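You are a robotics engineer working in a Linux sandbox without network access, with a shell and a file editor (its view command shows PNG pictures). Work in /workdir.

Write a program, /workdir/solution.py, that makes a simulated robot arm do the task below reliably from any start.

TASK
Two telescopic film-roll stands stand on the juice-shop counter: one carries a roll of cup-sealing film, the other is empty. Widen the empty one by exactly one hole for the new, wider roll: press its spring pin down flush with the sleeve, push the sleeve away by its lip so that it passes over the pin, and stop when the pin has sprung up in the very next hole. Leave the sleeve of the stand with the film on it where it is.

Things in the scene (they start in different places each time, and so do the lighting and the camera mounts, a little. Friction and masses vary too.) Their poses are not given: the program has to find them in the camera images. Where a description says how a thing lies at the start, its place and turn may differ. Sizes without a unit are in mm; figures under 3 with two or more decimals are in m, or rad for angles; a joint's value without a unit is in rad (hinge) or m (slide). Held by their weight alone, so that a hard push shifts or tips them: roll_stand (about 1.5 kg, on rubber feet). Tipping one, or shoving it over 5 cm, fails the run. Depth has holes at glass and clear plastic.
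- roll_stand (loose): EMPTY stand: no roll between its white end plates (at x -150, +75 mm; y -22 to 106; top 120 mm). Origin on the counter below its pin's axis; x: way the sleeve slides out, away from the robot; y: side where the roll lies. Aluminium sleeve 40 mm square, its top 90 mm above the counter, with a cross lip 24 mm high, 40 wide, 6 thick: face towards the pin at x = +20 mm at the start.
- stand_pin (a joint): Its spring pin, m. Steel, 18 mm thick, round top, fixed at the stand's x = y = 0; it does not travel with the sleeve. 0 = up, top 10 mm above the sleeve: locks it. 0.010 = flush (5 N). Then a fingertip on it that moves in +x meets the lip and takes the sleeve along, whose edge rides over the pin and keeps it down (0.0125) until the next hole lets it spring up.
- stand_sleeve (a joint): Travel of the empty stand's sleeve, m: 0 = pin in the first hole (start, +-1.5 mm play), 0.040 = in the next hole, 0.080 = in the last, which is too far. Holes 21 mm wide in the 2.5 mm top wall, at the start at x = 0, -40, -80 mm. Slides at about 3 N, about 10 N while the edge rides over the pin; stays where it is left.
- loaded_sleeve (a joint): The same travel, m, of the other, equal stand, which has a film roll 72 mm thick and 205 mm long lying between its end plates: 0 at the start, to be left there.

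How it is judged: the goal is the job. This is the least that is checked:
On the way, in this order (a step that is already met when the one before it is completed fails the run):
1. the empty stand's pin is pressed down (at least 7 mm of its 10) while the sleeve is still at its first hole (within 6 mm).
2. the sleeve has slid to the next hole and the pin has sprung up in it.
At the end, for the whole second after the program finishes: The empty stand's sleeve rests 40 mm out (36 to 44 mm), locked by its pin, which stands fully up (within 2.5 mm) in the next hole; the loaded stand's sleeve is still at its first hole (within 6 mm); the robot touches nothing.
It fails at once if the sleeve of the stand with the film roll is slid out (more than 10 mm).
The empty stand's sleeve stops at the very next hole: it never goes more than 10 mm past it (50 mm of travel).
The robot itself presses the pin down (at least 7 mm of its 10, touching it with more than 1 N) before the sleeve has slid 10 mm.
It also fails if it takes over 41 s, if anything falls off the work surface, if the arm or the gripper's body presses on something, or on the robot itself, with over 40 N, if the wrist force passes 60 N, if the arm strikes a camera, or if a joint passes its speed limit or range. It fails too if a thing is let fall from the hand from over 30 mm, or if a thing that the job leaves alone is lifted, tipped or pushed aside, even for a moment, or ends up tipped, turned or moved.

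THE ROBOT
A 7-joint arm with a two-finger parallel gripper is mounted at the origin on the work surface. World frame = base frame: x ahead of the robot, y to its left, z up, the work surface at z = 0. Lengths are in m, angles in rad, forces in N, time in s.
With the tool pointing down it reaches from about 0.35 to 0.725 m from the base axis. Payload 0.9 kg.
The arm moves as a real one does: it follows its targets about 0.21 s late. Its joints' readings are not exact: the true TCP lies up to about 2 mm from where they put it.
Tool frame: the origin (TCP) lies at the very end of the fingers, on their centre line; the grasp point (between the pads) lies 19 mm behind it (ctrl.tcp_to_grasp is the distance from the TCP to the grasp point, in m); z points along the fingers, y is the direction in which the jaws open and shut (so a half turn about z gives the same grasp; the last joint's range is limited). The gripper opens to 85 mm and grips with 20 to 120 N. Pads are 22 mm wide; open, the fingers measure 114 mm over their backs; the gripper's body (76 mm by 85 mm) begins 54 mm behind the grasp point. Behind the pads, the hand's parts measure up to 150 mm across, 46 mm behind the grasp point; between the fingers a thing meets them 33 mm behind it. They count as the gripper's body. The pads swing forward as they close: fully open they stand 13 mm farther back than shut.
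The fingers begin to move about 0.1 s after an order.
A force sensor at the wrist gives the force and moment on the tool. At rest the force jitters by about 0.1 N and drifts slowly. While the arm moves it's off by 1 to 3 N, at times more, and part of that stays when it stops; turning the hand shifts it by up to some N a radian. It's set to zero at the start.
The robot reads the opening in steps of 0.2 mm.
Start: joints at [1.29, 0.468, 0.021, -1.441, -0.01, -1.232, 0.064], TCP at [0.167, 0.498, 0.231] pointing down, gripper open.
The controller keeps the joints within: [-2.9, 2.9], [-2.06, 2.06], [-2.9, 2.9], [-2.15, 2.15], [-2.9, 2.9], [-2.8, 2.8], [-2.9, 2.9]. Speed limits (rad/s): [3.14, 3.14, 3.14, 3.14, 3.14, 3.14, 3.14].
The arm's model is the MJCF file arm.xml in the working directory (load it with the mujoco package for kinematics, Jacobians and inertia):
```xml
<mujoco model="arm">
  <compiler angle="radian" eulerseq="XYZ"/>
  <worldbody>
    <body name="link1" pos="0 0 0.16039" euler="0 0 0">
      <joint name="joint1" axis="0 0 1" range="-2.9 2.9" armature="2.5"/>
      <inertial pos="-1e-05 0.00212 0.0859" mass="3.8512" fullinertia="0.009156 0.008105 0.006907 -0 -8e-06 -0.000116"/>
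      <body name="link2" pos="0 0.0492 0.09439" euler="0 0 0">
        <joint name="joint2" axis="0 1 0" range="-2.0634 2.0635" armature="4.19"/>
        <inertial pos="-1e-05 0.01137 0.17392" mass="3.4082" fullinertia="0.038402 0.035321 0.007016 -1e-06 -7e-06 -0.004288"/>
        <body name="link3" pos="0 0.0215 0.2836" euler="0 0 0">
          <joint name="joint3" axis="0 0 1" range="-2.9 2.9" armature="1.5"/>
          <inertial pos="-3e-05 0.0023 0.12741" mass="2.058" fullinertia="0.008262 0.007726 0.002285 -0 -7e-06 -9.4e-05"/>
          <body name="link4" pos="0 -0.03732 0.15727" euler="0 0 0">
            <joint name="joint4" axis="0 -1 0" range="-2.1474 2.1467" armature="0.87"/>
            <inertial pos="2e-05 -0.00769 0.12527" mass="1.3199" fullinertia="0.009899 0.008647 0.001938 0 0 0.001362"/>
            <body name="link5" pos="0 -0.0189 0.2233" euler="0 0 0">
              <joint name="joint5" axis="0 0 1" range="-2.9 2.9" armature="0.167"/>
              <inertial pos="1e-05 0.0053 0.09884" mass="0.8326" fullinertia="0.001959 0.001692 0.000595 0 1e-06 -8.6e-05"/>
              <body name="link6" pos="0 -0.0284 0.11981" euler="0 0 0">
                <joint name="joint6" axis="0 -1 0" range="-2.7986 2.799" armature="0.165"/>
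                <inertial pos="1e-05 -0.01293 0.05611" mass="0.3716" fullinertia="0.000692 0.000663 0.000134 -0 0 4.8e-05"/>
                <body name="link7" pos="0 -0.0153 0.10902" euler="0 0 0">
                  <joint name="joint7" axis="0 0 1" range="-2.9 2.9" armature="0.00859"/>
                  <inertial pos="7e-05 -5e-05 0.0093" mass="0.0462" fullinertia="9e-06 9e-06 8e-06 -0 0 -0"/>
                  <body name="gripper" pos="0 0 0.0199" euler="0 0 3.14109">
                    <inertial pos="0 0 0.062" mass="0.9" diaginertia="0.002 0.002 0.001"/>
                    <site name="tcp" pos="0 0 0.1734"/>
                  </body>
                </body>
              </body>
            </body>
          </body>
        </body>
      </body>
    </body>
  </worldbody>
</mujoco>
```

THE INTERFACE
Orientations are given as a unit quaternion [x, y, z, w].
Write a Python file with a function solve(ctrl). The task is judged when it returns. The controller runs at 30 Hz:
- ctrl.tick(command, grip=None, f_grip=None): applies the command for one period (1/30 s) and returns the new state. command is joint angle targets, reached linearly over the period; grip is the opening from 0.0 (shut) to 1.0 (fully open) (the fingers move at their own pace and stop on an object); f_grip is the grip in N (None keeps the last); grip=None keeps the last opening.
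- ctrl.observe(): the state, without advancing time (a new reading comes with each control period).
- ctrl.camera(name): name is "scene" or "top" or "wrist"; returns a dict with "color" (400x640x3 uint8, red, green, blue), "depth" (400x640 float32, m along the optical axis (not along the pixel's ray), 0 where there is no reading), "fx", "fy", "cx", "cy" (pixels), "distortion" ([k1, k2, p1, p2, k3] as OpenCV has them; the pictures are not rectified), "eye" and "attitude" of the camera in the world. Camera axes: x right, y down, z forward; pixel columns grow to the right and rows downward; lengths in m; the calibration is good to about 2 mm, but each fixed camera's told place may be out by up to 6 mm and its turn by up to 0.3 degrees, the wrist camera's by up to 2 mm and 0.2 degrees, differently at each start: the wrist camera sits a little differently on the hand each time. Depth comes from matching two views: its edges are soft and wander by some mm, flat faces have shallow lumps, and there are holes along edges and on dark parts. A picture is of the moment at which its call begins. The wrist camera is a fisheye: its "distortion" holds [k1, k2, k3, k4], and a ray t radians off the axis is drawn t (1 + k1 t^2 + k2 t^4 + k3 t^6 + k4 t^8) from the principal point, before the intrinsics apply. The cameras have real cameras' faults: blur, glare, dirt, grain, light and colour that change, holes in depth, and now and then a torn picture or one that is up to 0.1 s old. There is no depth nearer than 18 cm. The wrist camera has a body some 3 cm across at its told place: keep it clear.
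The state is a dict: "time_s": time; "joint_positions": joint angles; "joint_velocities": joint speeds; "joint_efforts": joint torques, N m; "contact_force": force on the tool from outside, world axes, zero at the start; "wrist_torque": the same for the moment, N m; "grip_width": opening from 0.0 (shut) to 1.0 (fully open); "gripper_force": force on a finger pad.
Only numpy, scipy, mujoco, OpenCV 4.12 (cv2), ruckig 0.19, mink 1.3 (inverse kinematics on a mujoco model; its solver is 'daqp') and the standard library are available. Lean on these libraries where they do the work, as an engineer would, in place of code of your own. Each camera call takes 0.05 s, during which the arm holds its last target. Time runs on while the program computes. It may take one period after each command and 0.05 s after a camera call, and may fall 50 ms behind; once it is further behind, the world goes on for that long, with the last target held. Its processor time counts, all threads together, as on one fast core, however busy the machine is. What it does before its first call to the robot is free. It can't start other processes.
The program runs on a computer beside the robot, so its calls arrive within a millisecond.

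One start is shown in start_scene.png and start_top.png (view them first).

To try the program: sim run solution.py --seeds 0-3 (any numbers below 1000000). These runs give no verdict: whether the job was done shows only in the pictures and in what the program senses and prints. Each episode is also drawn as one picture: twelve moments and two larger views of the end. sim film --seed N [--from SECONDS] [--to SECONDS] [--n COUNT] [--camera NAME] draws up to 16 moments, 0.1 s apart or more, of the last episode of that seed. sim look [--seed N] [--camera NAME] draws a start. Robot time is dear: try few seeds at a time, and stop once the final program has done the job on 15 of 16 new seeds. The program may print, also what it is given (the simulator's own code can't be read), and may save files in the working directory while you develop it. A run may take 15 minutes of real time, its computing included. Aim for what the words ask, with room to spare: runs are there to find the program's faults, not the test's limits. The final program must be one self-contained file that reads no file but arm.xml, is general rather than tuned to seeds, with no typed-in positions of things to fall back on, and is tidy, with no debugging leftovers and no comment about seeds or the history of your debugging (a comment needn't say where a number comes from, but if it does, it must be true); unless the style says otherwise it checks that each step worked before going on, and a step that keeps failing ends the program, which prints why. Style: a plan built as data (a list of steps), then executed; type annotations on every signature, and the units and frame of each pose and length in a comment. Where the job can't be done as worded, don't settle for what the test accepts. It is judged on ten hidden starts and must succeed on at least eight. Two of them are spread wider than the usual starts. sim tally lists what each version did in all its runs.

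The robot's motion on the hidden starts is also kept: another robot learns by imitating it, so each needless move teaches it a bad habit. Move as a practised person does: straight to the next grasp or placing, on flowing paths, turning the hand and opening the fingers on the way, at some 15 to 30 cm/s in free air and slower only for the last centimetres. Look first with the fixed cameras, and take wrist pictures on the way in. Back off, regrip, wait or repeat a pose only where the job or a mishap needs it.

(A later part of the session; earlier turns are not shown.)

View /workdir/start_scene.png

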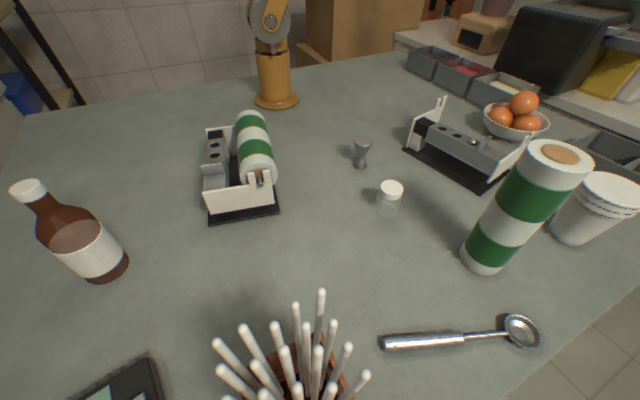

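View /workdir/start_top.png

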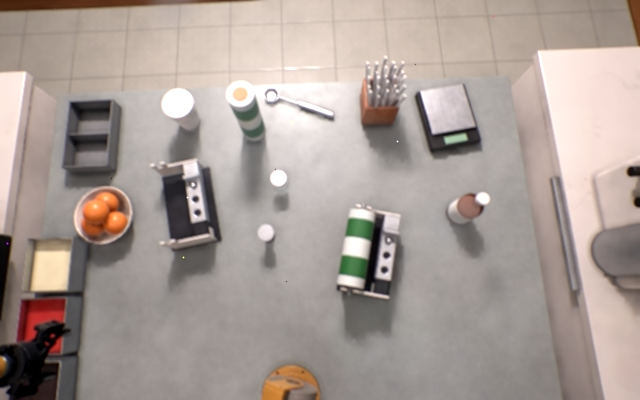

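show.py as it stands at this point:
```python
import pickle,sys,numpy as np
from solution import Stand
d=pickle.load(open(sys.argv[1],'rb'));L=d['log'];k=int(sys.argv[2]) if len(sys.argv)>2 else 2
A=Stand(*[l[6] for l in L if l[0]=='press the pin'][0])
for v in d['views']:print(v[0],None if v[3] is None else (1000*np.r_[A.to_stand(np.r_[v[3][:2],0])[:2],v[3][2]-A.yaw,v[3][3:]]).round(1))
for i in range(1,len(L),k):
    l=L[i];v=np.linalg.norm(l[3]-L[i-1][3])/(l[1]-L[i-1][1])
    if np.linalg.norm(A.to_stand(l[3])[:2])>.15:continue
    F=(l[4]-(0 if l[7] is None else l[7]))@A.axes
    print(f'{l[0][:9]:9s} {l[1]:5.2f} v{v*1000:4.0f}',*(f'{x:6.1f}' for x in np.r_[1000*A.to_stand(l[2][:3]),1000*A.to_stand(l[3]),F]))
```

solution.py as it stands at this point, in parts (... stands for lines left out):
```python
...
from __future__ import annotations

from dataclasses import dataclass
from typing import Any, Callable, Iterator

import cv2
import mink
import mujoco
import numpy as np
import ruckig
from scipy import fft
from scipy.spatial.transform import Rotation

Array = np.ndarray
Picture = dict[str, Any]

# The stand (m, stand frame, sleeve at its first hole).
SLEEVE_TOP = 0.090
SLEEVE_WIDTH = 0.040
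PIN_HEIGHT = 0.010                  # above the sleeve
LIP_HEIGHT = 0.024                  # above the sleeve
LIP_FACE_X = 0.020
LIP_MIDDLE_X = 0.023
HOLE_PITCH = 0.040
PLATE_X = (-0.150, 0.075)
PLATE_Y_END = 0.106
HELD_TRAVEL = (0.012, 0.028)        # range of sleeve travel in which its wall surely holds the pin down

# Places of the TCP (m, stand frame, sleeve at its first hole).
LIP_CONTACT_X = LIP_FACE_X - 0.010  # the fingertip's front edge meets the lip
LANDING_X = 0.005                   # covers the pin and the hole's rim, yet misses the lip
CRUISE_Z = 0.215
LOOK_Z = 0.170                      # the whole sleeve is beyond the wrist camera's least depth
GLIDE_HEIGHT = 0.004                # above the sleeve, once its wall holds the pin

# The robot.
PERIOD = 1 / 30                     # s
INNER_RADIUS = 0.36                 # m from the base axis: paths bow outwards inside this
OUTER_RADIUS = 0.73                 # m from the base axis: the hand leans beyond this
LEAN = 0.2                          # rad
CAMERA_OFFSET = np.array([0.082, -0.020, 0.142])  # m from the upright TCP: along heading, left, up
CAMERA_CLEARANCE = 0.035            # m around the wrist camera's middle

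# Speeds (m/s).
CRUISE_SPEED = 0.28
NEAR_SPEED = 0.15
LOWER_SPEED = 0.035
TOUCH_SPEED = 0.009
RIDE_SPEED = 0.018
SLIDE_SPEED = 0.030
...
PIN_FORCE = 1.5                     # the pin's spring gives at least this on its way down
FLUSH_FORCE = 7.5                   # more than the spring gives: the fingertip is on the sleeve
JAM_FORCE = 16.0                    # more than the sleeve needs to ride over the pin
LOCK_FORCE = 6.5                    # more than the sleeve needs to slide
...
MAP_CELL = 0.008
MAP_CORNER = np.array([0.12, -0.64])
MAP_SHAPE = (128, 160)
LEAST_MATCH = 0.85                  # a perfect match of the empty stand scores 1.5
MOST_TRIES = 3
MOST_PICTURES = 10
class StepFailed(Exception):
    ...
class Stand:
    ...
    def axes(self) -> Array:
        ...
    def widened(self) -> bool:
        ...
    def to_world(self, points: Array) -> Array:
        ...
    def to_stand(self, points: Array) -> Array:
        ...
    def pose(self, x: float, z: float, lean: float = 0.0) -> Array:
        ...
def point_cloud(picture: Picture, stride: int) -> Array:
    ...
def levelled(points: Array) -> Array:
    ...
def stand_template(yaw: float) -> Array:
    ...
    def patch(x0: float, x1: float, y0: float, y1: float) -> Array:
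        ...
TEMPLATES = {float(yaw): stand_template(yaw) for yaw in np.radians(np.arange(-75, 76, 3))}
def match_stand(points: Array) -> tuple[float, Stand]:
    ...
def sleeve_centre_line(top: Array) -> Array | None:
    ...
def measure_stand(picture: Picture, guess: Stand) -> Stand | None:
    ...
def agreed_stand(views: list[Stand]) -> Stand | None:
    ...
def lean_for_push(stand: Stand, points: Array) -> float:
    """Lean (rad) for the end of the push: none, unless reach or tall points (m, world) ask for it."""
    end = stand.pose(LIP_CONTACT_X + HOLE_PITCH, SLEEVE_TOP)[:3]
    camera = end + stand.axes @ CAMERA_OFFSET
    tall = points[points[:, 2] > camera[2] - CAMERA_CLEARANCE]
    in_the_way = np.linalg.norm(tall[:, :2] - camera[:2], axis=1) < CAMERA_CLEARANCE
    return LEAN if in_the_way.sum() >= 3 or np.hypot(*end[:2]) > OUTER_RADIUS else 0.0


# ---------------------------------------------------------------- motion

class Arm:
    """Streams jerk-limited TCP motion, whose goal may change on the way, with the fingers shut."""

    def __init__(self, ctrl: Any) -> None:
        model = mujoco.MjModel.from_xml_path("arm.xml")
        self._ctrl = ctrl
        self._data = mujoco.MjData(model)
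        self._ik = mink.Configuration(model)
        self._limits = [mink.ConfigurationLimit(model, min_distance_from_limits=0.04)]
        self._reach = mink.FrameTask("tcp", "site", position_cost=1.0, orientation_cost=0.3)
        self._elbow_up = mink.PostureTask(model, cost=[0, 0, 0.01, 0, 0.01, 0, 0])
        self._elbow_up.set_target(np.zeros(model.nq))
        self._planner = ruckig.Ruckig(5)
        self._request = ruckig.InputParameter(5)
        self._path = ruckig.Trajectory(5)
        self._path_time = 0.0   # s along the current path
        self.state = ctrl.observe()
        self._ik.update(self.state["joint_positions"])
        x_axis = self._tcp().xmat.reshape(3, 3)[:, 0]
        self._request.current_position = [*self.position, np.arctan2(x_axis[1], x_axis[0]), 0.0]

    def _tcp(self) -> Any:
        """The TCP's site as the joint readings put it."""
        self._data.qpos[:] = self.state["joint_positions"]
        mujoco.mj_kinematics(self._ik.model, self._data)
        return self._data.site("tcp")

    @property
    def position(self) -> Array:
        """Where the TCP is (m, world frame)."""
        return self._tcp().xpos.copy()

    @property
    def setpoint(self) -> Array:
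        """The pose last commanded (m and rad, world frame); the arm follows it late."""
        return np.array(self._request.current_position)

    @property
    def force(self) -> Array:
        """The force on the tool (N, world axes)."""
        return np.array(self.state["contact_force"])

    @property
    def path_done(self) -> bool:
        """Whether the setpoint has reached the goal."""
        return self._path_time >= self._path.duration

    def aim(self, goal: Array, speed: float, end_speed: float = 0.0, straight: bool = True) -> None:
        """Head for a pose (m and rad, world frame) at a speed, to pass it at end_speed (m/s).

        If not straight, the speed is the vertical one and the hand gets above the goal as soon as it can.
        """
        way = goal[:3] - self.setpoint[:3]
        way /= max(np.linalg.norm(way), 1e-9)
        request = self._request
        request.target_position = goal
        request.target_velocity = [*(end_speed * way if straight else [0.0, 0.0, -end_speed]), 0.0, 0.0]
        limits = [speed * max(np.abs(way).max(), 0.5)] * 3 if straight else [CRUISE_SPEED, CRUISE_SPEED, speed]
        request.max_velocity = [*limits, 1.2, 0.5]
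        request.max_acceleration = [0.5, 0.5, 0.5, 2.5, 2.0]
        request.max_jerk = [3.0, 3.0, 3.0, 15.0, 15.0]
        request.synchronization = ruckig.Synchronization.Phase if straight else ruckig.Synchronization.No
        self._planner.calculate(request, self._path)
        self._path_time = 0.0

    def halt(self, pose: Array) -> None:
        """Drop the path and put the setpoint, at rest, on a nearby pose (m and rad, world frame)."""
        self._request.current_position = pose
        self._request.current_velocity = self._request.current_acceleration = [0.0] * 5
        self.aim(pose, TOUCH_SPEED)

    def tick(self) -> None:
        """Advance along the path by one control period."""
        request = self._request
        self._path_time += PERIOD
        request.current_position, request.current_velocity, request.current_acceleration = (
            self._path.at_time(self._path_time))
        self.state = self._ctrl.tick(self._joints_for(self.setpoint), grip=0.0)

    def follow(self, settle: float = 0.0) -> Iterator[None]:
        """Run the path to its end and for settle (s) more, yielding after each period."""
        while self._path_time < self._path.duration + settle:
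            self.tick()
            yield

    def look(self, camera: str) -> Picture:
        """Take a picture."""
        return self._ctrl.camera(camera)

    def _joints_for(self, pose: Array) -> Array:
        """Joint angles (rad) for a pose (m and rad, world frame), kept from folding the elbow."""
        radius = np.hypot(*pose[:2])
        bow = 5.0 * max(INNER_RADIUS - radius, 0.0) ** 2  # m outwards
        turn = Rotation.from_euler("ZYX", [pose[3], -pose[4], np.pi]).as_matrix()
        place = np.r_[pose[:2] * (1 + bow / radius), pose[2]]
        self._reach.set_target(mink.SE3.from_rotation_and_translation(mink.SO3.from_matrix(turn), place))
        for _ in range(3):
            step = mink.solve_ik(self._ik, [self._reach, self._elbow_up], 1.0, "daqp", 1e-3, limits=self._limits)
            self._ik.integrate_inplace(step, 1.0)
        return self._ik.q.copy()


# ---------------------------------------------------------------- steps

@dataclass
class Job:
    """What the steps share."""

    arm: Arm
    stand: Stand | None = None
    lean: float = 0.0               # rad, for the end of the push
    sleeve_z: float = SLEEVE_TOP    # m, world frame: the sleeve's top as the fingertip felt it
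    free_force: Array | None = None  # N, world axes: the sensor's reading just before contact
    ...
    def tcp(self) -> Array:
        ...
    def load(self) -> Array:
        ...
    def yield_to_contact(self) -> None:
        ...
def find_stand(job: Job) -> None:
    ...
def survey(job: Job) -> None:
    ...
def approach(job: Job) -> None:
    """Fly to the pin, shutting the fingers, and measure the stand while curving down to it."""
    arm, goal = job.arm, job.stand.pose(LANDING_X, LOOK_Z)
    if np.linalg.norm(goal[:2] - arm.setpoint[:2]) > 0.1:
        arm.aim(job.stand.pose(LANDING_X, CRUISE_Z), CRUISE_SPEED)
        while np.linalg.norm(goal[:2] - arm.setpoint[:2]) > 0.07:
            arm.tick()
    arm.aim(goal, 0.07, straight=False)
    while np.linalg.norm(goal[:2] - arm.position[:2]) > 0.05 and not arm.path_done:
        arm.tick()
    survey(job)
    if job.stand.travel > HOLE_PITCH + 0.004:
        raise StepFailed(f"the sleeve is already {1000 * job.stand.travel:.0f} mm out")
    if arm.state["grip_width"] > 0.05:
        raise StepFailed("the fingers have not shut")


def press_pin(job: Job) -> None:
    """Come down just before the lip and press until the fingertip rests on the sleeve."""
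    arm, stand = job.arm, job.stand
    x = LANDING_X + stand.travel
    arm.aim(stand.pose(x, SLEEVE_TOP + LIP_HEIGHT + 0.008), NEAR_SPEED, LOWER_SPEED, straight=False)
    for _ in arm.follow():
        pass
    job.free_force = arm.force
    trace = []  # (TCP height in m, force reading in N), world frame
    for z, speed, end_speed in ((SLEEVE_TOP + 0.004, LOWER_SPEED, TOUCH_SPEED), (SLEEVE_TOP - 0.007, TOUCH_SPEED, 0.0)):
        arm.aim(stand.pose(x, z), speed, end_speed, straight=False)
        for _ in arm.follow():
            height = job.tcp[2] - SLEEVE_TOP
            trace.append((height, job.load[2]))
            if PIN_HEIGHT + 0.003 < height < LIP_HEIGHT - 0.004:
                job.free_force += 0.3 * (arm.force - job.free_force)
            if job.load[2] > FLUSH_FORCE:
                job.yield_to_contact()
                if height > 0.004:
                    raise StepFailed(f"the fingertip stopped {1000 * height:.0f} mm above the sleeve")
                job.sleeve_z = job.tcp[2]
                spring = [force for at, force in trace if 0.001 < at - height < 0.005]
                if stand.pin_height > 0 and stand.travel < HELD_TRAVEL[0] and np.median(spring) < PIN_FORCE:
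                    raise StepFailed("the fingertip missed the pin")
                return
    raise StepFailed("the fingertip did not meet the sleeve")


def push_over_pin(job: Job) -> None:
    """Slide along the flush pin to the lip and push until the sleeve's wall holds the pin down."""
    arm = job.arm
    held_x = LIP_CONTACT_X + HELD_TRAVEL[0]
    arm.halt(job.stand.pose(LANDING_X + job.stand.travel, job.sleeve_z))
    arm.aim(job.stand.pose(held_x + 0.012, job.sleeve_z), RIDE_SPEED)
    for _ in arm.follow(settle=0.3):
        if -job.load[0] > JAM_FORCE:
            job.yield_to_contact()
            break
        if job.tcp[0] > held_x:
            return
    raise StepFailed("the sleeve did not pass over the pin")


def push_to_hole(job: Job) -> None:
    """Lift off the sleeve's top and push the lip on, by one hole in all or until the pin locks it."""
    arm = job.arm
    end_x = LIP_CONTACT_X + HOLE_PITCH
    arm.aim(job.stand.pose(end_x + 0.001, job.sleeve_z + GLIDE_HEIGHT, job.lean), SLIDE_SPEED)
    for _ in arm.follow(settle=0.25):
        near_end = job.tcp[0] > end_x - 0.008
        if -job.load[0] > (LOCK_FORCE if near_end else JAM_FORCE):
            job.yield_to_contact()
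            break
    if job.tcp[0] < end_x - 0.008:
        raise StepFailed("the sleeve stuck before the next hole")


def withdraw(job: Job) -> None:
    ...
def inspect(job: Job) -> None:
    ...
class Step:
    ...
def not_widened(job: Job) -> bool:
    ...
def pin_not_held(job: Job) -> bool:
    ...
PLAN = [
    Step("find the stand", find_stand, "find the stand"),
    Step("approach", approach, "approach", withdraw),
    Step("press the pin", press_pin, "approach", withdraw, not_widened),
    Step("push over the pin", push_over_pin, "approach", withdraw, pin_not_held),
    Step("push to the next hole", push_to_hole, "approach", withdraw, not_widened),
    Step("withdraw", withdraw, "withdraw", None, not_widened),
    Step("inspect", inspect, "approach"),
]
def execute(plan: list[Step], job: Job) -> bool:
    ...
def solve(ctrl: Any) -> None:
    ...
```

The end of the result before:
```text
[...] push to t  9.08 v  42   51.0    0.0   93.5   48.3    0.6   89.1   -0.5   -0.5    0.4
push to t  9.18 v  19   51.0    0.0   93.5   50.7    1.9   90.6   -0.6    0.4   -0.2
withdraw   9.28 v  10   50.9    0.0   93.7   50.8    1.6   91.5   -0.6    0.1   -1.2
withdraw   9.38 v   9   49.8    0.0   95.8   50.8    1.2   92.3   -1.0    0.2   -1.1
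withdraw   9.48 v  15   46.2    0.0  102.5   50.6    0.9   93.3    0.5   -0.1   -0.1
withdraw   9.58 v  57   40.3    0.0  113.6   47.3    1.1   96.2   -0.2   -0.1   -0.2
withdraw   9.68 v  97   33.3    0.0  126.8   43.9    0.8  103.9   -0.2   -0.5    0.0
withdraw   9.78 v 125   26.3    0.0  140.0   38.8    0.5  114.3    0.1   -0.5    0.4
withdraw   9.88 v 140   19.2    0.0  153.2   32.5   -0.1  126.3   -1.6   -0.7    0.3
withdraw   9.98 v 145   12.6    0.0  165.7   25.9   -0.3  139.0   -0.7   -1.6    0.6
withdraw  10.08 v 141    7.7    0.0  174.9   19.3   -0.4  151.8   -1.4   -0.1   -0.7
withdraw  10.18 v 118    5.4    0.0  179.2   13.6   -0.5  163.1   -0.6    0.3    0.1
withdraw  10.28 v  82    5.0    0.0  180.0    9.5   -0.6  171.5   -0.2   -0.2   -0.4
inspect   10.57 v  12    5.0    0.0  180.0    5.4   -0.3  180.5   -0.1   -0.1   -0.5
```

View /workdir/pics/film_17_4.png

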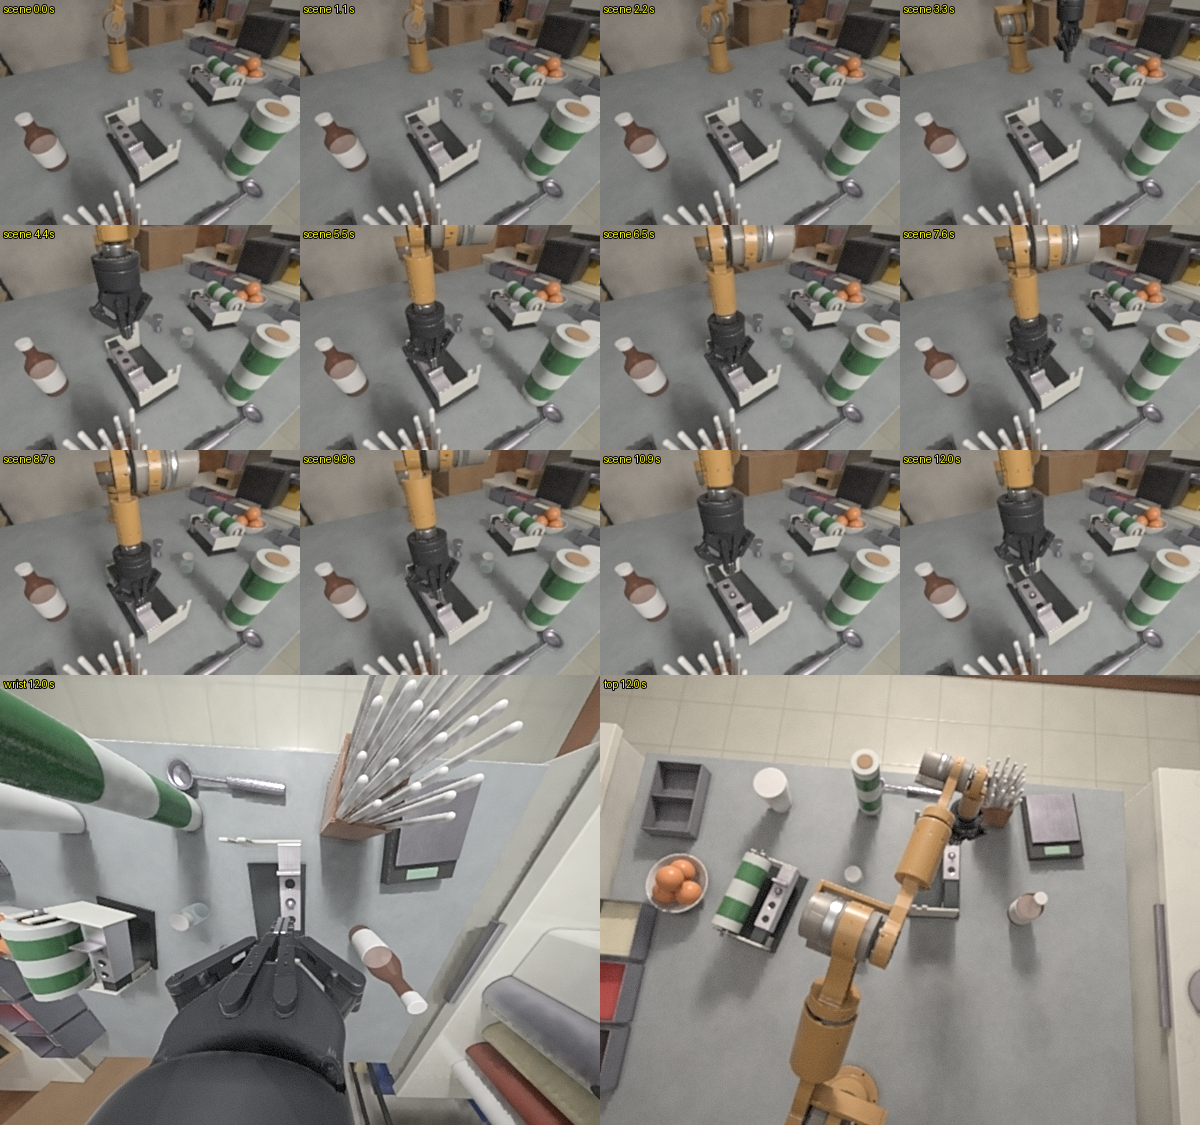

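```bash
cd /workdir; python - <<'E'
s=open('solution.py').read()
def rep(a,b):
    global s
    assert s.count(a)==1,a
    s=s.replace(a,b)
rep("import numpy as np\n","import numpy as np\nimport numpy.ma  # np.median would otherwise load it in mid-motion\n")
rep("OUTER_RADIUS = 0.73 ","OUTER_RADIUS = 0.745")
rep("GLIDE_HEIGHT = 0.004                # above the sleeve, once its wall holds the pin\n",
"GLIDE_HEIGHT = 0.006                # above the sleeve, once its wall holds the pin\n")
rep("LEAN = 0.2  ","SAG = 0.0015                        # m the TCP runs below its setpoint when it pushes outwards\nEASING_RATE = 0.0004                # m/s of lift for each N of needless down force\nLEAN = 0.2  ")
rep('''        self._path_time = 0.0   # s along the current path
''','''        self._path_time = 0.0   # s along the current path
        self.lift = 0.0         # m added to the setpoint's z
''')
rep("self._joints_for(self.setpoint), grip","self._joints_for(self.setpoint + [0, 0, self.lift, 0, 0]), grip")
rep('''        self.aim(pose, TOUCH_SPEED)
''','''        self.lift = 0.0
        self.aim(pose, TOUCH_SPEED)
''')
rep('''        while np.linalg.norm(goal[:2] - arm.setpoint[:2]) > 0.07:
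            arm.tick()
    arm.aim(goal, 0.07, straight=False)
    while np.linalg.norm(goal[:2] - arm.position[:2]) > 0.05 and not arm.path_done:
        arm.tick()
''','''        while np.linalg.norm(goal[:2] - arm.position[:2]) > 0.13 and not arm.path_done:
            arm.tick()
        glimpse = measure_stand(arm.look("wrist"), job.stand)
        if glimpse is not None and np.hypot(glimpse.x - job.stand.x, glimpse.y - job.stand.y) < 0.02:
            job.stand, goal = glimpse, glimpse.pose(LANDING_X, LOOK_Z)
    arm.aim(goal, 0.07, straight=False)
    while np.linalg.norm(goal[:2] - arm.position[:2]) > 0.04 and not arm.path_done:
        arm.tick()
''')
rep('''                job.sleeve_z = job.tcp[2]
                spring = [force for at, force in trace if 0.001 < at - height < 0.005]
                if stand.pin_height > 0 and stand.travel < HELD_TRAVEL[0] and np.median(spring) < PIN_FORCE:
''','''                job.sleeve_z = job.tcp[2]
                job.spring_force = np.median([force for at, force in trace if at - height < 0.003])
                if stand.pin_height > 0 and pin_not_held(job) and job.spring_force < PIN_FORCE:
''')
rep('''    free_force: Array''','''    spring_force: float = 0.0       # N with which the nearly flush pin pushed back
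    free_force: Array''')
rep('''    """Slide along the flush pin to the lip and push until the sleeve's wall holds the pin down."""
''','''    """Slide along the flush pin to the lip and push until the sleeve's wall holds the pin down.

    As far as the lip the fingertip bears on the pin alone, so that it does not drag the sleeve by
    friction; from there it bears on the sleeve too, which keeps the stand from slipping.
    """
''')
rep('''    for _ in arm.follow(settle=0.3):
''','''    arm.lift = SAG
    for _ in arm.follow(settle=0.3):
        if job.tcp[0] < LIP_CONTACT_X + job.stand.travel:
            arm.lift += EASING_RATE * PERIOD * (job.load[2] - job.spring_force - 1.0)
        else:
            arm.lift *= 0.8
''')
rep('''    arm.aim(job.stand.pose(end_x + 0.001, job.sleeve_z + GLIDE_HEIGHT, job.lean), SLIDE_SPEED)
    for _ in arm.follow(settle=0.25):
''','''    arm.aim(job.stand.pose(end_x + 0.002, job.sleeve_z, job.lean), SLIDE_SPEED)
    for _ in arm.follow(settle=0.1):
        arm.lift += 0.15 * (GLIDE_HEIGHT - arm.lift)
''')
open('solution.py','w').write(s)
E
sed -i 's/a.state\[.time_s.\],a.setpoint/a.state["time_s"],a.setpoint+[0,0,a.lift,0,0]/' tail.py
cat solution.py tail.py > dbg.py; sim run dbg.py --seeds 2-4 | grep -v drawn;  python show.py data/run_0.540*; python show.py data/run_0.404* |grep -v -e ^press -e ^with;python show.py data/run_0.644* |grep -v -e ^press -e ^with
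```

```text
seed 2: ran (10.07 s, 0.17 s of it while the program computed)
  peaks (forces smoothed over 0.04 s; joint_speed as a share of its limit): {'wrist_N': 15.96, 'joint_speed': 0.19}
  printed:
    Done: sleeve 37.9 mm out, pin 9.7 mm up.
    data/run_0.540_0.140_-0.26.pkl lean 0.0 pics aaaii start travel 0.4 sleeve_z 89.5 shift [4.6 0.3]
seed 3: ran (23.46 s, 0.06 s of it while the program computed)
  peaks (forces smoothed over 0.04 s; joint_speed as a share of its limit): {'wrist_N': 16.13, 'joint_speed': 0.28}
  printed:
    'inspect' failed (1 of 3 tries): the sleeve is 1 mm out and the pin 10 mm up
    'press the pin' failed (1 of 3 tries): the fingertip did not meet the sleeve
    'press the pin' failed (2 of 3 tries): the fingertip did not meet the sleeve
    'press the pin' failed (3 of 3 tries): the fingertip did not meet the sleeve
    Gave up: the stand is not known to be widened.
    data/run_0.404_-0.212_0.37.pkl lean 0.0 pics aaaiiaaaaaa start travel -0.6 sleeve_z 89.7 shift [39.3  0.5]
seed 4: ran (11.2 s, 0.07 s of it while the program computed)
  peaks (forces smoothed over 0.04 s; joint_speed as a share of its limit): {'wrist_N': 14.72, 'joint_speed': 0.29}
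  printed:
    Done: sleeve 40.8 mm out, pin 9.7 mm up.
    data/run_0.644_-0.228_0.00.pkl lean 0.0 pics aaaii start travel -0.8 sleeve_z 89.6 shift [ 0.1 -0. ]
3 run
approach [-1.  -0.6  1.   0.3 10. ]
approach [-0.1 -0.  -0.1  0.6  9.9]
approach [ 0.1  0.   0.1  0.2 10. ]
inspect [ 4.6  0.4  6.9 37.9  9.7]
inspect [ 4.6  0.3  9.1 37.9  9.8]
approach   2.02 v 277  -76.1   48.6  217.9 -124.2   73.9  221.4   -1.8    0.9   -0.3
approach   2.09 v 276  -59.8   39.6  217.4 -108.0   65.0  220.8    0.6    0.3   -0.2
approach   2.21 v 272  -43.6   30.7  216.8  -80.1   49.7  219.9    0.1    0.9   -0.5
approach   2.27 v 218  -28.5   22.3  215.8  -66.9   42.1  219.3    0.9   -0.6    0.1
approach   2.34 v 213  -15.6   15.0  213.5  -54.5   35.1  218.8   -0.4   -0.1    0.2
approach   2.41 v 221   -5.3    9.2  209.6  -41.7   28.2  218.1   -1.7    0.9    0.4
approach   2.48 v 218    2.2    5.0  205.0  -29.0   21.1  216.4   -1.0   -1.0    0.2
approach   2.59 v 156    7.0    2.4  200.4  -11.0   10.5  211.5    0.1   -0.3    0.4
approach   2.66 v 114    9.2    1.2  195.7   -4.5    6.7  208.2   -0.8   -0.4   -0.5
press the  2.77 v  80    9.0    0.8  190.9    2.7    3.0  201.6   -0.4    0.5   -0.8
press the  2.84 v  63    7.5    0.5  185.2    5.5    2.2  198.2   -0.5   -0.5   -0.7
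press the  2.91 v  57    5.7    0.1  177.8    8.0    2.5  195.4   -0.6    0.1    0.1
press the  2.98 v  77    4.3   -0.3  168.7    8.5    2.3  190.8    0.1   -0.6    0.8
press the  3.04 v 108    4.2   -0.3  158.8    7.3    1.7  184.1    0.4   -0.7    0.8
press the  3.11 v 126    4.8   -0.2  148.9    6.1    1.1  176.1   -0.4    0.1    0.2
press the  3.17 v 132    5.3   -0.0  139.9    5.4    0.8  167.4   -0.2   -0.8    0.3
press the  3.24 v 135    5.4   -0.0  132.7    5.3    0.7  158.4    0.0   -1.2   -0.3
press the  3.31 v 130    5.4   -0.0  127.7    5.3    0.6  149.6    0.3   -1.2    0.2
press the  3.38 v 115    5.4   -0.0  124.4    5.3    0.5  141.6   -0.8   -0.8    0.7
press the  3.44 v  93    5.4   -0.0  121.9    5.3    0.3  135.0   -0.7   -0.1    0.4
press the  3.51 v  71    5.4   -0.0  119.6    5.3    0.2  130.0    0.7    0.1    0.0
press the  3.58 v  54    5.4   -0.0  117.2    5.4    0.2  126.1    0.6    0.1   -0.1
press the  3.64 v  44    5.4   -0.0  114.9    5.5    0.1  123.1    0.4   -0.9    0.1
press the  3.71 v  40    5.4   -0.0  112.6    5.5    0.2  120.3    0.4   -0.6   -0.2
press the  3.77 v  39    5.4   -0.0  110.2    5.6    0.1  117.7   -0.3    0.1   -0.1
press the  3.84 v  37    5.4   -0.0  107.9    5.6    0.1  115.2   -0.0   -0.3    0.3
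press the  3.91 v  37    5.4   -0.0  105.6    5.5    0.1  112.7    0.2    0.2    0.3
press the  3.98 v  37    5.4   -0.0  103.2    5.5    0.1  110.3    0.3    0.1   -0.3
press the  4.04 v  35    5.4   -0.0  100.9    5.5    0.0  107.9    1.0   -0.5   -0.5
press the  4.11 v  36    5.4   -0.0   98.6    5.5    0.0  105.5   -0.4   -0.3    0.2
press the  4.17 v  35    5.4   -0.0   96.3    5.5    0.0  103.2   -1.0   -0.1    0.1
press the  4.24 v  35    5.4   -0.0   94.7    5.4    0.0  100.8    0.4   -0.1   -0.0
press the  4.31 v  29    5.4   -0.0   94.0    5.5    0.0   98.7    0.1   -0.0    2.2
press the  4.38 v  22    5.4   -0.0   93.4    5.5    0.0   97.2   -0.7   -0.3    2.7
press the  4.44 v  18    5.4   -0.0   92.8    5.5    0.0   95.9   -0.4   -0.1    2.9
press the  4.51 v  14    5.4   -0.0   92.2    5.5    0.0   94.8   -1.0   -0.0    3.6
press the  4.58 v  12    5.4   -0.0   91.6    5.5    0.0   94.0   -0.6    0.1    3.6
press the  4.64 v  11    5.4   -0.0   91.0    5.5    0.0   93.2   -0.5   -0.3    4.0
press the  4.71 v  10    5.4   -0.0   90.4    5.5    0.0   92.6   -0.5   -0.5    4.2
press the  4.78 v  10    5.4   -0.0   89.8    5.5    0.1   91.9   -0.2   -0.3    3.9
press the  4.84 v   9    5.4   -0.0   89.2    5.5    0.1   91.2   -0.6    0.1    4.1
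press the  4.91 v  10    5.4   -0.0   88.6    5.5    0.0   90.6   -0.7   -0.4    4.2
press the  4.97 v  10    5.4   -0.0   88.0    5.5    0.0   89.9   -0.9   -0.4    4.2
press the  5.04 v   3    5.4   -0.0   87.4    5.6    0.0   89.5   -2.1   -0.6    9.6
push over  5.11 v   0    5.6    0.0   91.1    5.6    0.1   89.5   -2.5   -1.0   10.6
push over  5.17 v   1    6.4    0.0   91.3    5.6    0.1   89.5   -2.6   -0.8   10.7
push over  5.24 v   1    7.6    0.0   91.4    5.6    0.0   89.5   -3.0   -0.2   10.7
push over  5.31 v   1    8.8   -0.0   91.6    5.6   -0.0   89.5   -2.3    0.7    9.6
push over  5.38 v   4   10.0   -0.0   91.6    5.6   -0.1   89.7   -2.1    0.9    4.6
push over  5.44 v   2   11.2   -0.0   91.6    5.8   -0.1   89.7   -4.3    1.5    5.7
push over  5.51 v   1   12.4   -0.0   91.7    5.9   -0.1   89.7   -6.9    1.2    7.1
push over  5.58 v  10   13.6   -0.0   91.7    6.3   -0.1   89.7   -7.6    1.1    7.6
push over  5.64 v  16   14.8   -0.0   91.8    7.3   -0.2   89.7   -6.9    1.1    7.0
push over  5.71 v  20   16.0   -0.0   91.8    8.6   -0.2   89.7   -5.5    0.3    6.6
push over  5.78 v  29   17.2   -0.0   91.8   10.3   -0.2   89.8   -2.9   -0.5    5.0
push over  5.84 v  29   18.4   -0.0   91.4   12.4   -0.1   89.9   -4.1    0.1    3.7
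push over  5.91 v  16   19.6   -0.0   90.7   13.4   -0.1   89.9   -4.7    0.5    3.5
push over  5.97 v  10   20.8   -0.0   90.3   14.2   -0.1   89.9   -8.8    1.2    6.7
push over  6.04 v  16   22.0   -0.0   90.0   15.1   -0.1   89.8   -9.5    0.2    9.1
push over  6.11 v  20   23.2   -0.0   89.9   16.4    0.0   89.8   -9.6    0.0   10.4
push over  6.17 v  18   24.4   -0.0   89.7   17.7    0.1   89.7   -9.6    0.3   10.5
push over  6.24 v  17   25.6   -0.0   89.7   18.9    0.2   89.6  -10.4   -0.3   12.3
push over  6.31 v  29   26.8   -0.0   89.6   20.6    0.3   89.6   -7.0   -1.1   10.6
push over  6.38 v  29   28.0    0.0   89.6   22.6    0.3   89.6   -5.6   -0.7    9.7
push to t  6.44 v  26   29.4    0.0   90.5   24.4    0.3   89.6   -4.1   -0.6    9.3
push to t  6.51 v  22   31.3    0.0   91.9   25.9    0.3   89.6   -3.5   -0.6    7.2
push to t  6.58 v  17   33.3    0.0   92.9   27.1    0.2   89.7   -3.2    0.9    2.9
push to t  6.64 v  17   35.3    0.0   93.6   28.2    0.2   89.8   -3.9    2.0   -1.6
push to t  6.71 v  23   37.3    0.0   94.2   29.6    0.0   90.0   -3.1    2.1   -3.6
push to t  6.78 v  31   39.3    0.0   94.5   31.3   -0.2   90.7   -3.5    1.2   -4.0
push to t  6.84 v  37   41.3    0.0   94.8   33.6   -0.4   91.6   -3.1    0.2   -3.5
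push to t  6.91 v  39   43.3    0.0   95.0   36.0   -0.5   92.5   -4.0   -0.4   -3.2
push to t  6.97 v  37   45.3   -0.0   95.2   38.4   -0.4   93.3   -3.8   -0.8   -4.0
push to t  7.04 v  36   47.3    0.0   95.3   40.7   -0.4   93.9   -3.7   -0.2   -3.7
push to t  7.11 v  37   49.3    0.0   95.3   43.0   -0.3   94.4   -2.8   -0.5   -2.8
push to t  7.17 v  41   51.1    0.0   95.4   45.6   -0.2   95.0   -1.8   -0.6   -2.2
push to t  7.24 v  48   51.9    0.0   95.4   48.6    0.2   95.8    0.5   -0.4    0.2
push to t  7.31 v  33   52.0    0.0   95.5   51.2    0.7   96.5    0.6    0.0    0.3
push to t  7.38 v  10   52.0    0.0   95.5   52.1    0.6   96.6    0.2    0.1    0.2
withdraw   7.44 v   5   52.0    0.0   95.5   52.3    0.5   96.2    0.4   -0.1    0.0
withdraw   7.51 v   4   51.7    0.0   96.0   52.3    0.5   95.9    0.4    0.1   -0.3
withdraw   7.58 v   2   50.8    0.0   97.8   52.2    0.4   95.9    0.4    0.0   -0.0
withdraw   7.64 v   6   48.8    0.0  101.7   51.9    0.3   95.9    0.3    0.1   -0.0
withdraw   7.71 v  13   45.6    0.0  107.8   51.4   -0.3   96.0    0.2   -0.1   -0.9
withdraw   7.78 v  47   41.5    0.0  115.6   50.9   -0.9   98.2    0.1    0.2   -1.0
withdraw   7.84 v  88   37.0    0.0  124.4   49.2   -1.2  103.1    0.1   -1.7   -1.2
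withdraw   7.91 v 119   32.4    0.0  133.2   45.8   -1.2  109.7   -0.4   -1.0    0.1
withdraw   7.97 v 137   27.8    0.0  142.1   41.7   -0.8  117.5   -0.3   -0.3    0.3
withdraw   8.04 v 145   23.2    0.0  151.0   37.2   -0.3  126.0   -0.4    0.6    0.1
withdraw   8.11 v 148   18.6    0.0  159.9   32.7   -0.0  134.7    1.6    0.4    1.6
withdraw   8.18 v 148   14.1    0.0  168.4   28.0    0.1  143.4    0.4   -0.3    0.3
withdraw   8.24 v 147   10.3    0.0  175.8   23.4    0.2  152.1    0.3    0.4   -0.3
withdraw   8.31 v 141    7.5    0.0  181.2   18.9    0.3  160.5   -0.1    0.7   -0.4
withdraw   8.38 v 125    5.8    0.0  184.4   14.9    0.3  168.2   -0.2    0.1   -0.1
withdraw   8.44 v 101    5.1    0.0  185.7   11.7    0.2  174.6    1.0   -0.7    0.1
withdraw   8.51 v  71    5.0    0.0  186.0    9.2    0.1  179.3    0.2   -0.2    0.1
inspect    8.62 v  36    5.0    0.0  186.0    6.8   -0.3  183.5    0.4   -0.1   -0.3
inspect    8.69 v  15    5.0    0.0  186.0    6.1   -0.6  184.5    0.5   -0.1   -0.1
approach [ 0.4 -0.1 -1.7 -0.6  9.9]
approach [ 0.2 -0.  -6.  -0.9 10. ]
approach [-0.2  0.   6.  -0.4  9.8]
inspect [38.9  0.5 55.4  1.4  9.7]
inspect [38.9  0.7 53.4  1.2  9.6]
approach [39.   0.7 53.9  1.4  9.8]
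approach [39.1  0.6 51.2  1.4  9.8]
approach [39.4  0.3 54.4  1.7  9.8]
approach [39.3  0.6 56.   1.4  9.5]
approach [39.2  0.6 55.4  1.9  9.6]
approach [39.5  0.4 53.7  1.1  9.7]
approach   2.72 v 277    9.2   89.5  217.1   11.9  145.9  219.5    0.9   -0.2   -0.8
approach   2.78 v 279    8.4   71.0  216.7   11.0  127.4  219.2   -0.4   -1.3   -0.2
approach   2.96 v 248    7.7   53.3  216.3    8.7   83.0  218.2    0.1   -1.9   -0.7
approach   3.02 v 147    7.6   37.2  215.5    7.6   72.7  217.7   -0.6   -0.6    0.0
approach   3.09 v 164    7.8   23.4  213.3    7.1   62.2  217.6   -2.5    0.7   -0.4
approach   3.16 v 187    7.5   12.1  209.6    7.3   50.1  217.2   -0.7    0.7   -0.4
approach   3.23 v 189    6.2    3.5  205.1    7.5   37.6  215.8   -0.3   -1.2    0.3
approach   3.34 v 137    4.5   -2.4  200.4    6.2   19.4  210.9   -0.6   -1.5   -0.5
approach   3.41 v 117    3.1   -6.1  195.7    5.2   12.2  207.8   -0.3   -0.2    0.1
push over  5.79 v   3    4.4    0.0   91.2    4.5   -0.1   89.6   -1.5    1.7   13.0
push over  5.86 v   0    4.9    0.0   91.4    4.5   -0.1   89.6   -1.5    1.8   13.4
push over  5.92 v   1    6.0   -0.0   91.6    4.5   -0.1   89.6   -1.6    1.9   13.4
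push over  5.99 v   2    7.2    0.0   91.8    4.5   -0.1   89.6   -1.4    0.8   13.0
push over  6.06 v   3    8.4    0.0   92.0    4.5   -0.0   89.7   -2.2   -1.1    9.5
push over  6.12 v   6    9.6    0.0   92.0    4.7    0.2   89.9   -2.8   -2.2    4.8
push over  6.19 v   8   10.8    0.0   92.0    4.9    0.3   90.3   -4.1   -2.3    5.0
push over  6.26 v  15   12.0    0.0   92.0    5.7    0.5   90.6   -4.4   -0.7    4.9
push over  6.33 v  22   13.2   -0.0   92.0    7.0    0.5   90.9   -4.6   -0.1    4.7
push over  6.39 v  18   14.4    0.0   91.9    8.5    0.5   91.1   -5.7   -1.0    2.9
push over  6.46 v  20   15.6    0.0   91.9    9.7    0.4   91.1   -5.1   -0.5    3.8
push over  6.53 v  24   16.8    0.0   91.1   11.3    0.4   91.1   -5.8   -0.2    2.3
push over  6.59 v  13   18.0    0.0   90.6   12.2    0.5   91.0   -8.2   -0.3    7.2
push over  6.66 v  13   19.2    0.0   90.2   13.0    0.6   90.9  -10.2    0.6   10.8
push over  6.72 v  16   20.4    0.0   90.0   14.1    0.6   90.9  -10.6    0.6   12.2
push over  6.79 v  18   21.6    0.0   89.9   15.3    0.5   90.7  -10.6    0.5   12.3
push over  6.86 v  19   22.8    0.0   89.8   16.5    0.4   90.4  -10.6    0.8   11.8
push over  6.92 v  18   24.0    0.0   89.8   17.7    0.4   90.2  -10.6    0.3   12.3
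push over  6.99 v  18   25.2    0.0   89.7   18.9    0.4   90.0  -10.1    0.2   11.7
push over  7.06 v  19   26.4    0.0   89.7   20.1    0.4   89.9  -10.4    0.1   11.6
push over  7.12 v  17   27.6    0.0   89.7   21.3    0.4   89.8  -10.4   -0.1   10.8
push over  7.19 v  18   28.8    0.0   89.7   22.5    0.4   89.8  -10.7    0.1   11.5
push to t  7.26 v  18   30.2    0.0   90.6   23.7    0.4   89.8  -10.7    0.2   11.9
push to t  7.33 v  20   32.1    0.0   92.0   25.0    0.4   89.8   -9.9   -0.2    9.2
push to t  7.39 v  22   34.1    0.0   93.0   26.4    0.5   89.9   -7.4   -0.2    2.5
push to t  7.46 v  28   36.1    0.0   93.8   28.2    0.7   90.1   -5.0   -0.5   -3.6
push to t  7.53 v  33   38.1    0.0   94.3   30.3    1.1   90.4   -3.9   -0.6   -4.3
push to t  7.59 v  37   40.1    0.0   94.7   32.5    1.1   91.3   -4.6    0.1   -3.8
push to t  7.66 v  40   42.1    0.0   95.0   34.9    0.8   92.4   -5.1   -0.2   -3.8
push to t  7.72 v  39   44.1    0.0   95.2   37.4    0.6   93.3   -4.6   -0.4   -3.5
push to t  7.79 v  34   46.1    0.0   95.3   39.6    0.4   93.9   -5.0   -0.3   -3.4
push to t  7.86 v  33   48.1    0.0   95.4   41.8    0.3   94.4   -5.0   -0.3   -3.5
push to t  7.92 v  32   50.1    0.0   95.5   43.9    0.2   94.8   -4.8    0.1   -3.2
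push to t  7.99 v  31   51.6    0.0   95.5   45.9    0.2   95.0   -4.9    0.2   -3.5
push to t  8.06 v  30   52.0    0.0   95.6   47.9    0.1   95.2   -4.2   -0.1   -3.6
push to t  8.12 v  24   52.0    0.0   95.6   49.6    0.1   95.3   -4.3   -0.3   -3.2
push to t  8.19 v  16   52.0    0.0   95.6   50.8    0.1   95.4   -4.5   -0.4   -3.8
inspect    9.44 v  22    5.0   -0.0  186.0    5.6   -0.2  183.9   -0.6   -0.2    0.6
inspect    9.51 v  13    5.0   -0.0  186.0    5.0   -0.2  184.7   -0.1   -0.5    0.6
approach   9.68 v   3    5.2    0.1  185.8    4.3   -0.3  185.4   -0.4   -0.5    0.5
approach   9.74 v   6    6.5    0.7  184.8    4.5   -0.1  185.6   -0.2   -0.5    0.6
approach  13.84 v  40   44.0    0.9  185.9   44.2    1.6  182.3    0.0   -0.4    0.1
approach  13.91 v  18   44.0    0.9  185.5   44.0    1.5  183.7    0.3   -0.3    0.0
approach  18.07 v  24   44.3    0.7  185.8   44.1    1.1  183.1   -0.3    0.3    0.2
approach  18.14 v  13   44.3    0.7  184.8   44.0    1.0  184.1   -0.2   -0.4    0.2
approach [-0.6  0.2 -3.8 -1.4  9.7]
approach [-0.  -0.   0.4 -0.9 10. ]
approach [ 0.   0.  -0.4 -0.8  9.6]
inspect [ 0.3  0.1 -3.6 40.6  9.6]
inspect [-0.1 -0.1 -0.2 41.   9.9]
approach   3.25 v 281  -46.7   65.3  216.5  -75.7  113.7  220.2    0.9    1.7   -0.7
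approach   3.37 v 276  -37.3   49.6  216.1  -59.1   85.9  219.7    1.8    1.1    1.3
approach   3.43 v 217  -27.9   35.1  215.3  -51.6   72.7  219.1    1.8   -0.0   -0.0
approach   3.50 v 216  -18.6   22.5  213.2  -44.3   60.5  219.0   -0.5    1.6    0.3
approach   3.57 v 229  -10.3   12.3  209.5  -35.9   47.9  218.7    1.0    0.5    1.0
approach   3.63 v 227   -3.7    4.3  205.0  -27.2   35.5  217.5    0.1    2.0   -0.3
approach   3.70 v 208    0.8   -1.3  200.3  -18.9   24.2  214.8    0.2    0.9    0.6
approach   3.82 v 143    3.2   -4.6  195.6   -7.9    9.0  208.1    0.1    0.5    0.3
approach   3.88 v 105    4.1   -5.7  191.0   -4.0    3.6  204.5   -0.6    0.6   -0.8
push over  6.27 v   1    4.2    0.0   91.1    4.3   -0.1   89.5   -2.2    0.2    8.7
push over  6.33 v   0    4.7   -0.0   91.2    4.3   -0.0   89.5   -2.5    0.3    8.7
push over  6.40 v   1    5.8   -0.0   91.3    4.3   -0.1   89.6   -2.2    0.6    8.7
push over  6.47 v   1    7.0    0.0   91.4    4.3   -0.0   89.6   -2.0   -0.1    7.4
push over  6.53 v   1    8.2   -0.0   91.4    4.3   -0.0   89.6   -2.3   -0.4    5.6
push over  6.60 v   2    9.4   -0.0   91.4    4.4   -0.0   89.6   -4.2    0.3    6.3
push over  6.67 v   2   10.6   -0.0   91.4    4.5   -0.1   89.6   -6.2    0.8    7.5
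push over  6.73 v   6   11.8    0.0   91.5    4.9   -0.1   89.6   -7.6    2.3    8.2
push over  6.80 v  16   13.0   -0.0   91.6    5.8   -0.1   89.6   -7.7    2.2    7.7
push over  6.87 v  19   14.2   -0.0   91.6    7.1   -0.1   89.6   -7.1    1.7    7.3
push over  6.93 v  29   15.4   -0.0   91.7    8.7   -0.3   89.7   -3.5    1.3    6.0
push over  7.00 v  33   16.6    0.0   91.3   11.1   -0.5   89.8   -4.5   -0.0    4.2
push over  7.07 v  10   17.8   -0.0   90.7   11.8   -0.5   89.8   -6.2   -0.3    4.7
push over  7.13 v   9   19.0   -0.0   90.3   12.4   -0.5   89.7   -9.1    0.4    7.1
push over  7.20 v   6   20.2   -0.0   90.0   12.8   -0.6   89.7  -12.4    1.2    9.9
push over  7.27 v  34   21.4   -0.0   89.9   14.4   -0.6   89.7   -8.0    2.3    8.4
push over  7.33 v  35   22.6   -0.0   89.8   16.8   -0.7   89.6   -5.0    1.5    7.8
push over  7.40 v  26   23.8   -0.0   89.7   18.7   -0.7   89.6   -4.4    1.0    7.3
push over  7.47 v  22   25.0   -0.0   89.6   20.3   -0.7   89.6   -3.8    1.2    7.4
push over  7.53 v  19   26.2   -0.0   89.6   21.6   -0.7   89.6   -3.9    1.0    7.6
push to t  7.60 v  19   27.4   -0.0   89.6   22.8   -0.7   89.6   -3.8    1.1    8.1
push to t  7.67 v  18   29.0   -0.0   91.3   24.0   -0.7   89.6   -3.7    1.2    7.4
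push to t  7.73 v  17   31.0   -0.0   92.5   25.2   -0.7   89.6   -3.8   -0.3    5.5
push to t  7.80 v  16   33.0   -0.0   93.3   26.3   -0.7   89.7   -3.5   -0.8    2.5
push to t  7.87 v  21   35.0   -0.0   93.9   27.6   -0.6   89.7   -3.4   -1.4   -0.3
push to t  7.93 v  25   37.0   -0.0   94.4   29.2   -0.6   89.8   -4.1   -1.4   -3.8
push to t  8.00 v  33   39.0   -0.0   94.7   31.2   -0.4   90.2   -4.3   -0.7   -3.9
push to t  8.07 v  41   41.0   -0.0   95.0   33.6   -0.0   91.2   -4.3   -1.6   -4.4
push to t  8.13 v  42   43.0   -0.0   95.1   36.2    0.3   92.3   -4.0   -0.9   -4.1
push to t  8.20 v  46   45.0   -0.0   95.3   38.9    0.6   93.4   -2.6   -0.8   -3.2
push to t  8.27 v  50   47.0   -0.0   95.3   41.9    0.7   94.6   -0.9    0.1   -0.7
push to t  8.33 v  47   49.0   -0.0   95.4   45.1    0.6   96.0    0.2    0.5    0.1
push to t  8.40 v  18   50.9   -0.0   95.5   46.7    0.6   96.6   -3.2    0.2    0.3
push to t  8.47 v  21   51.9   -0.0   95.5   47.8    0.5   96.5   -3.3    1.4    3.0
push to t  8.53 v  27   52.0   -0.0   95.5   49.6    0.4   96.4   -3.2    0.5    2.7
push to t  8.60 v   2   52.0   -0.0   95.5   50.1    0.4   96.4   -6.9    0.5    6.3
inspect    9.78 v  26    5.0   -0.0  180.0    6.1   -0.7  178.1    0.0   -0.4    0.6
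inspect    9.85 v  12    5.0   -0.0  180.0    5.4   -0.7  178.8   -0.1   -0.5    0.3
```

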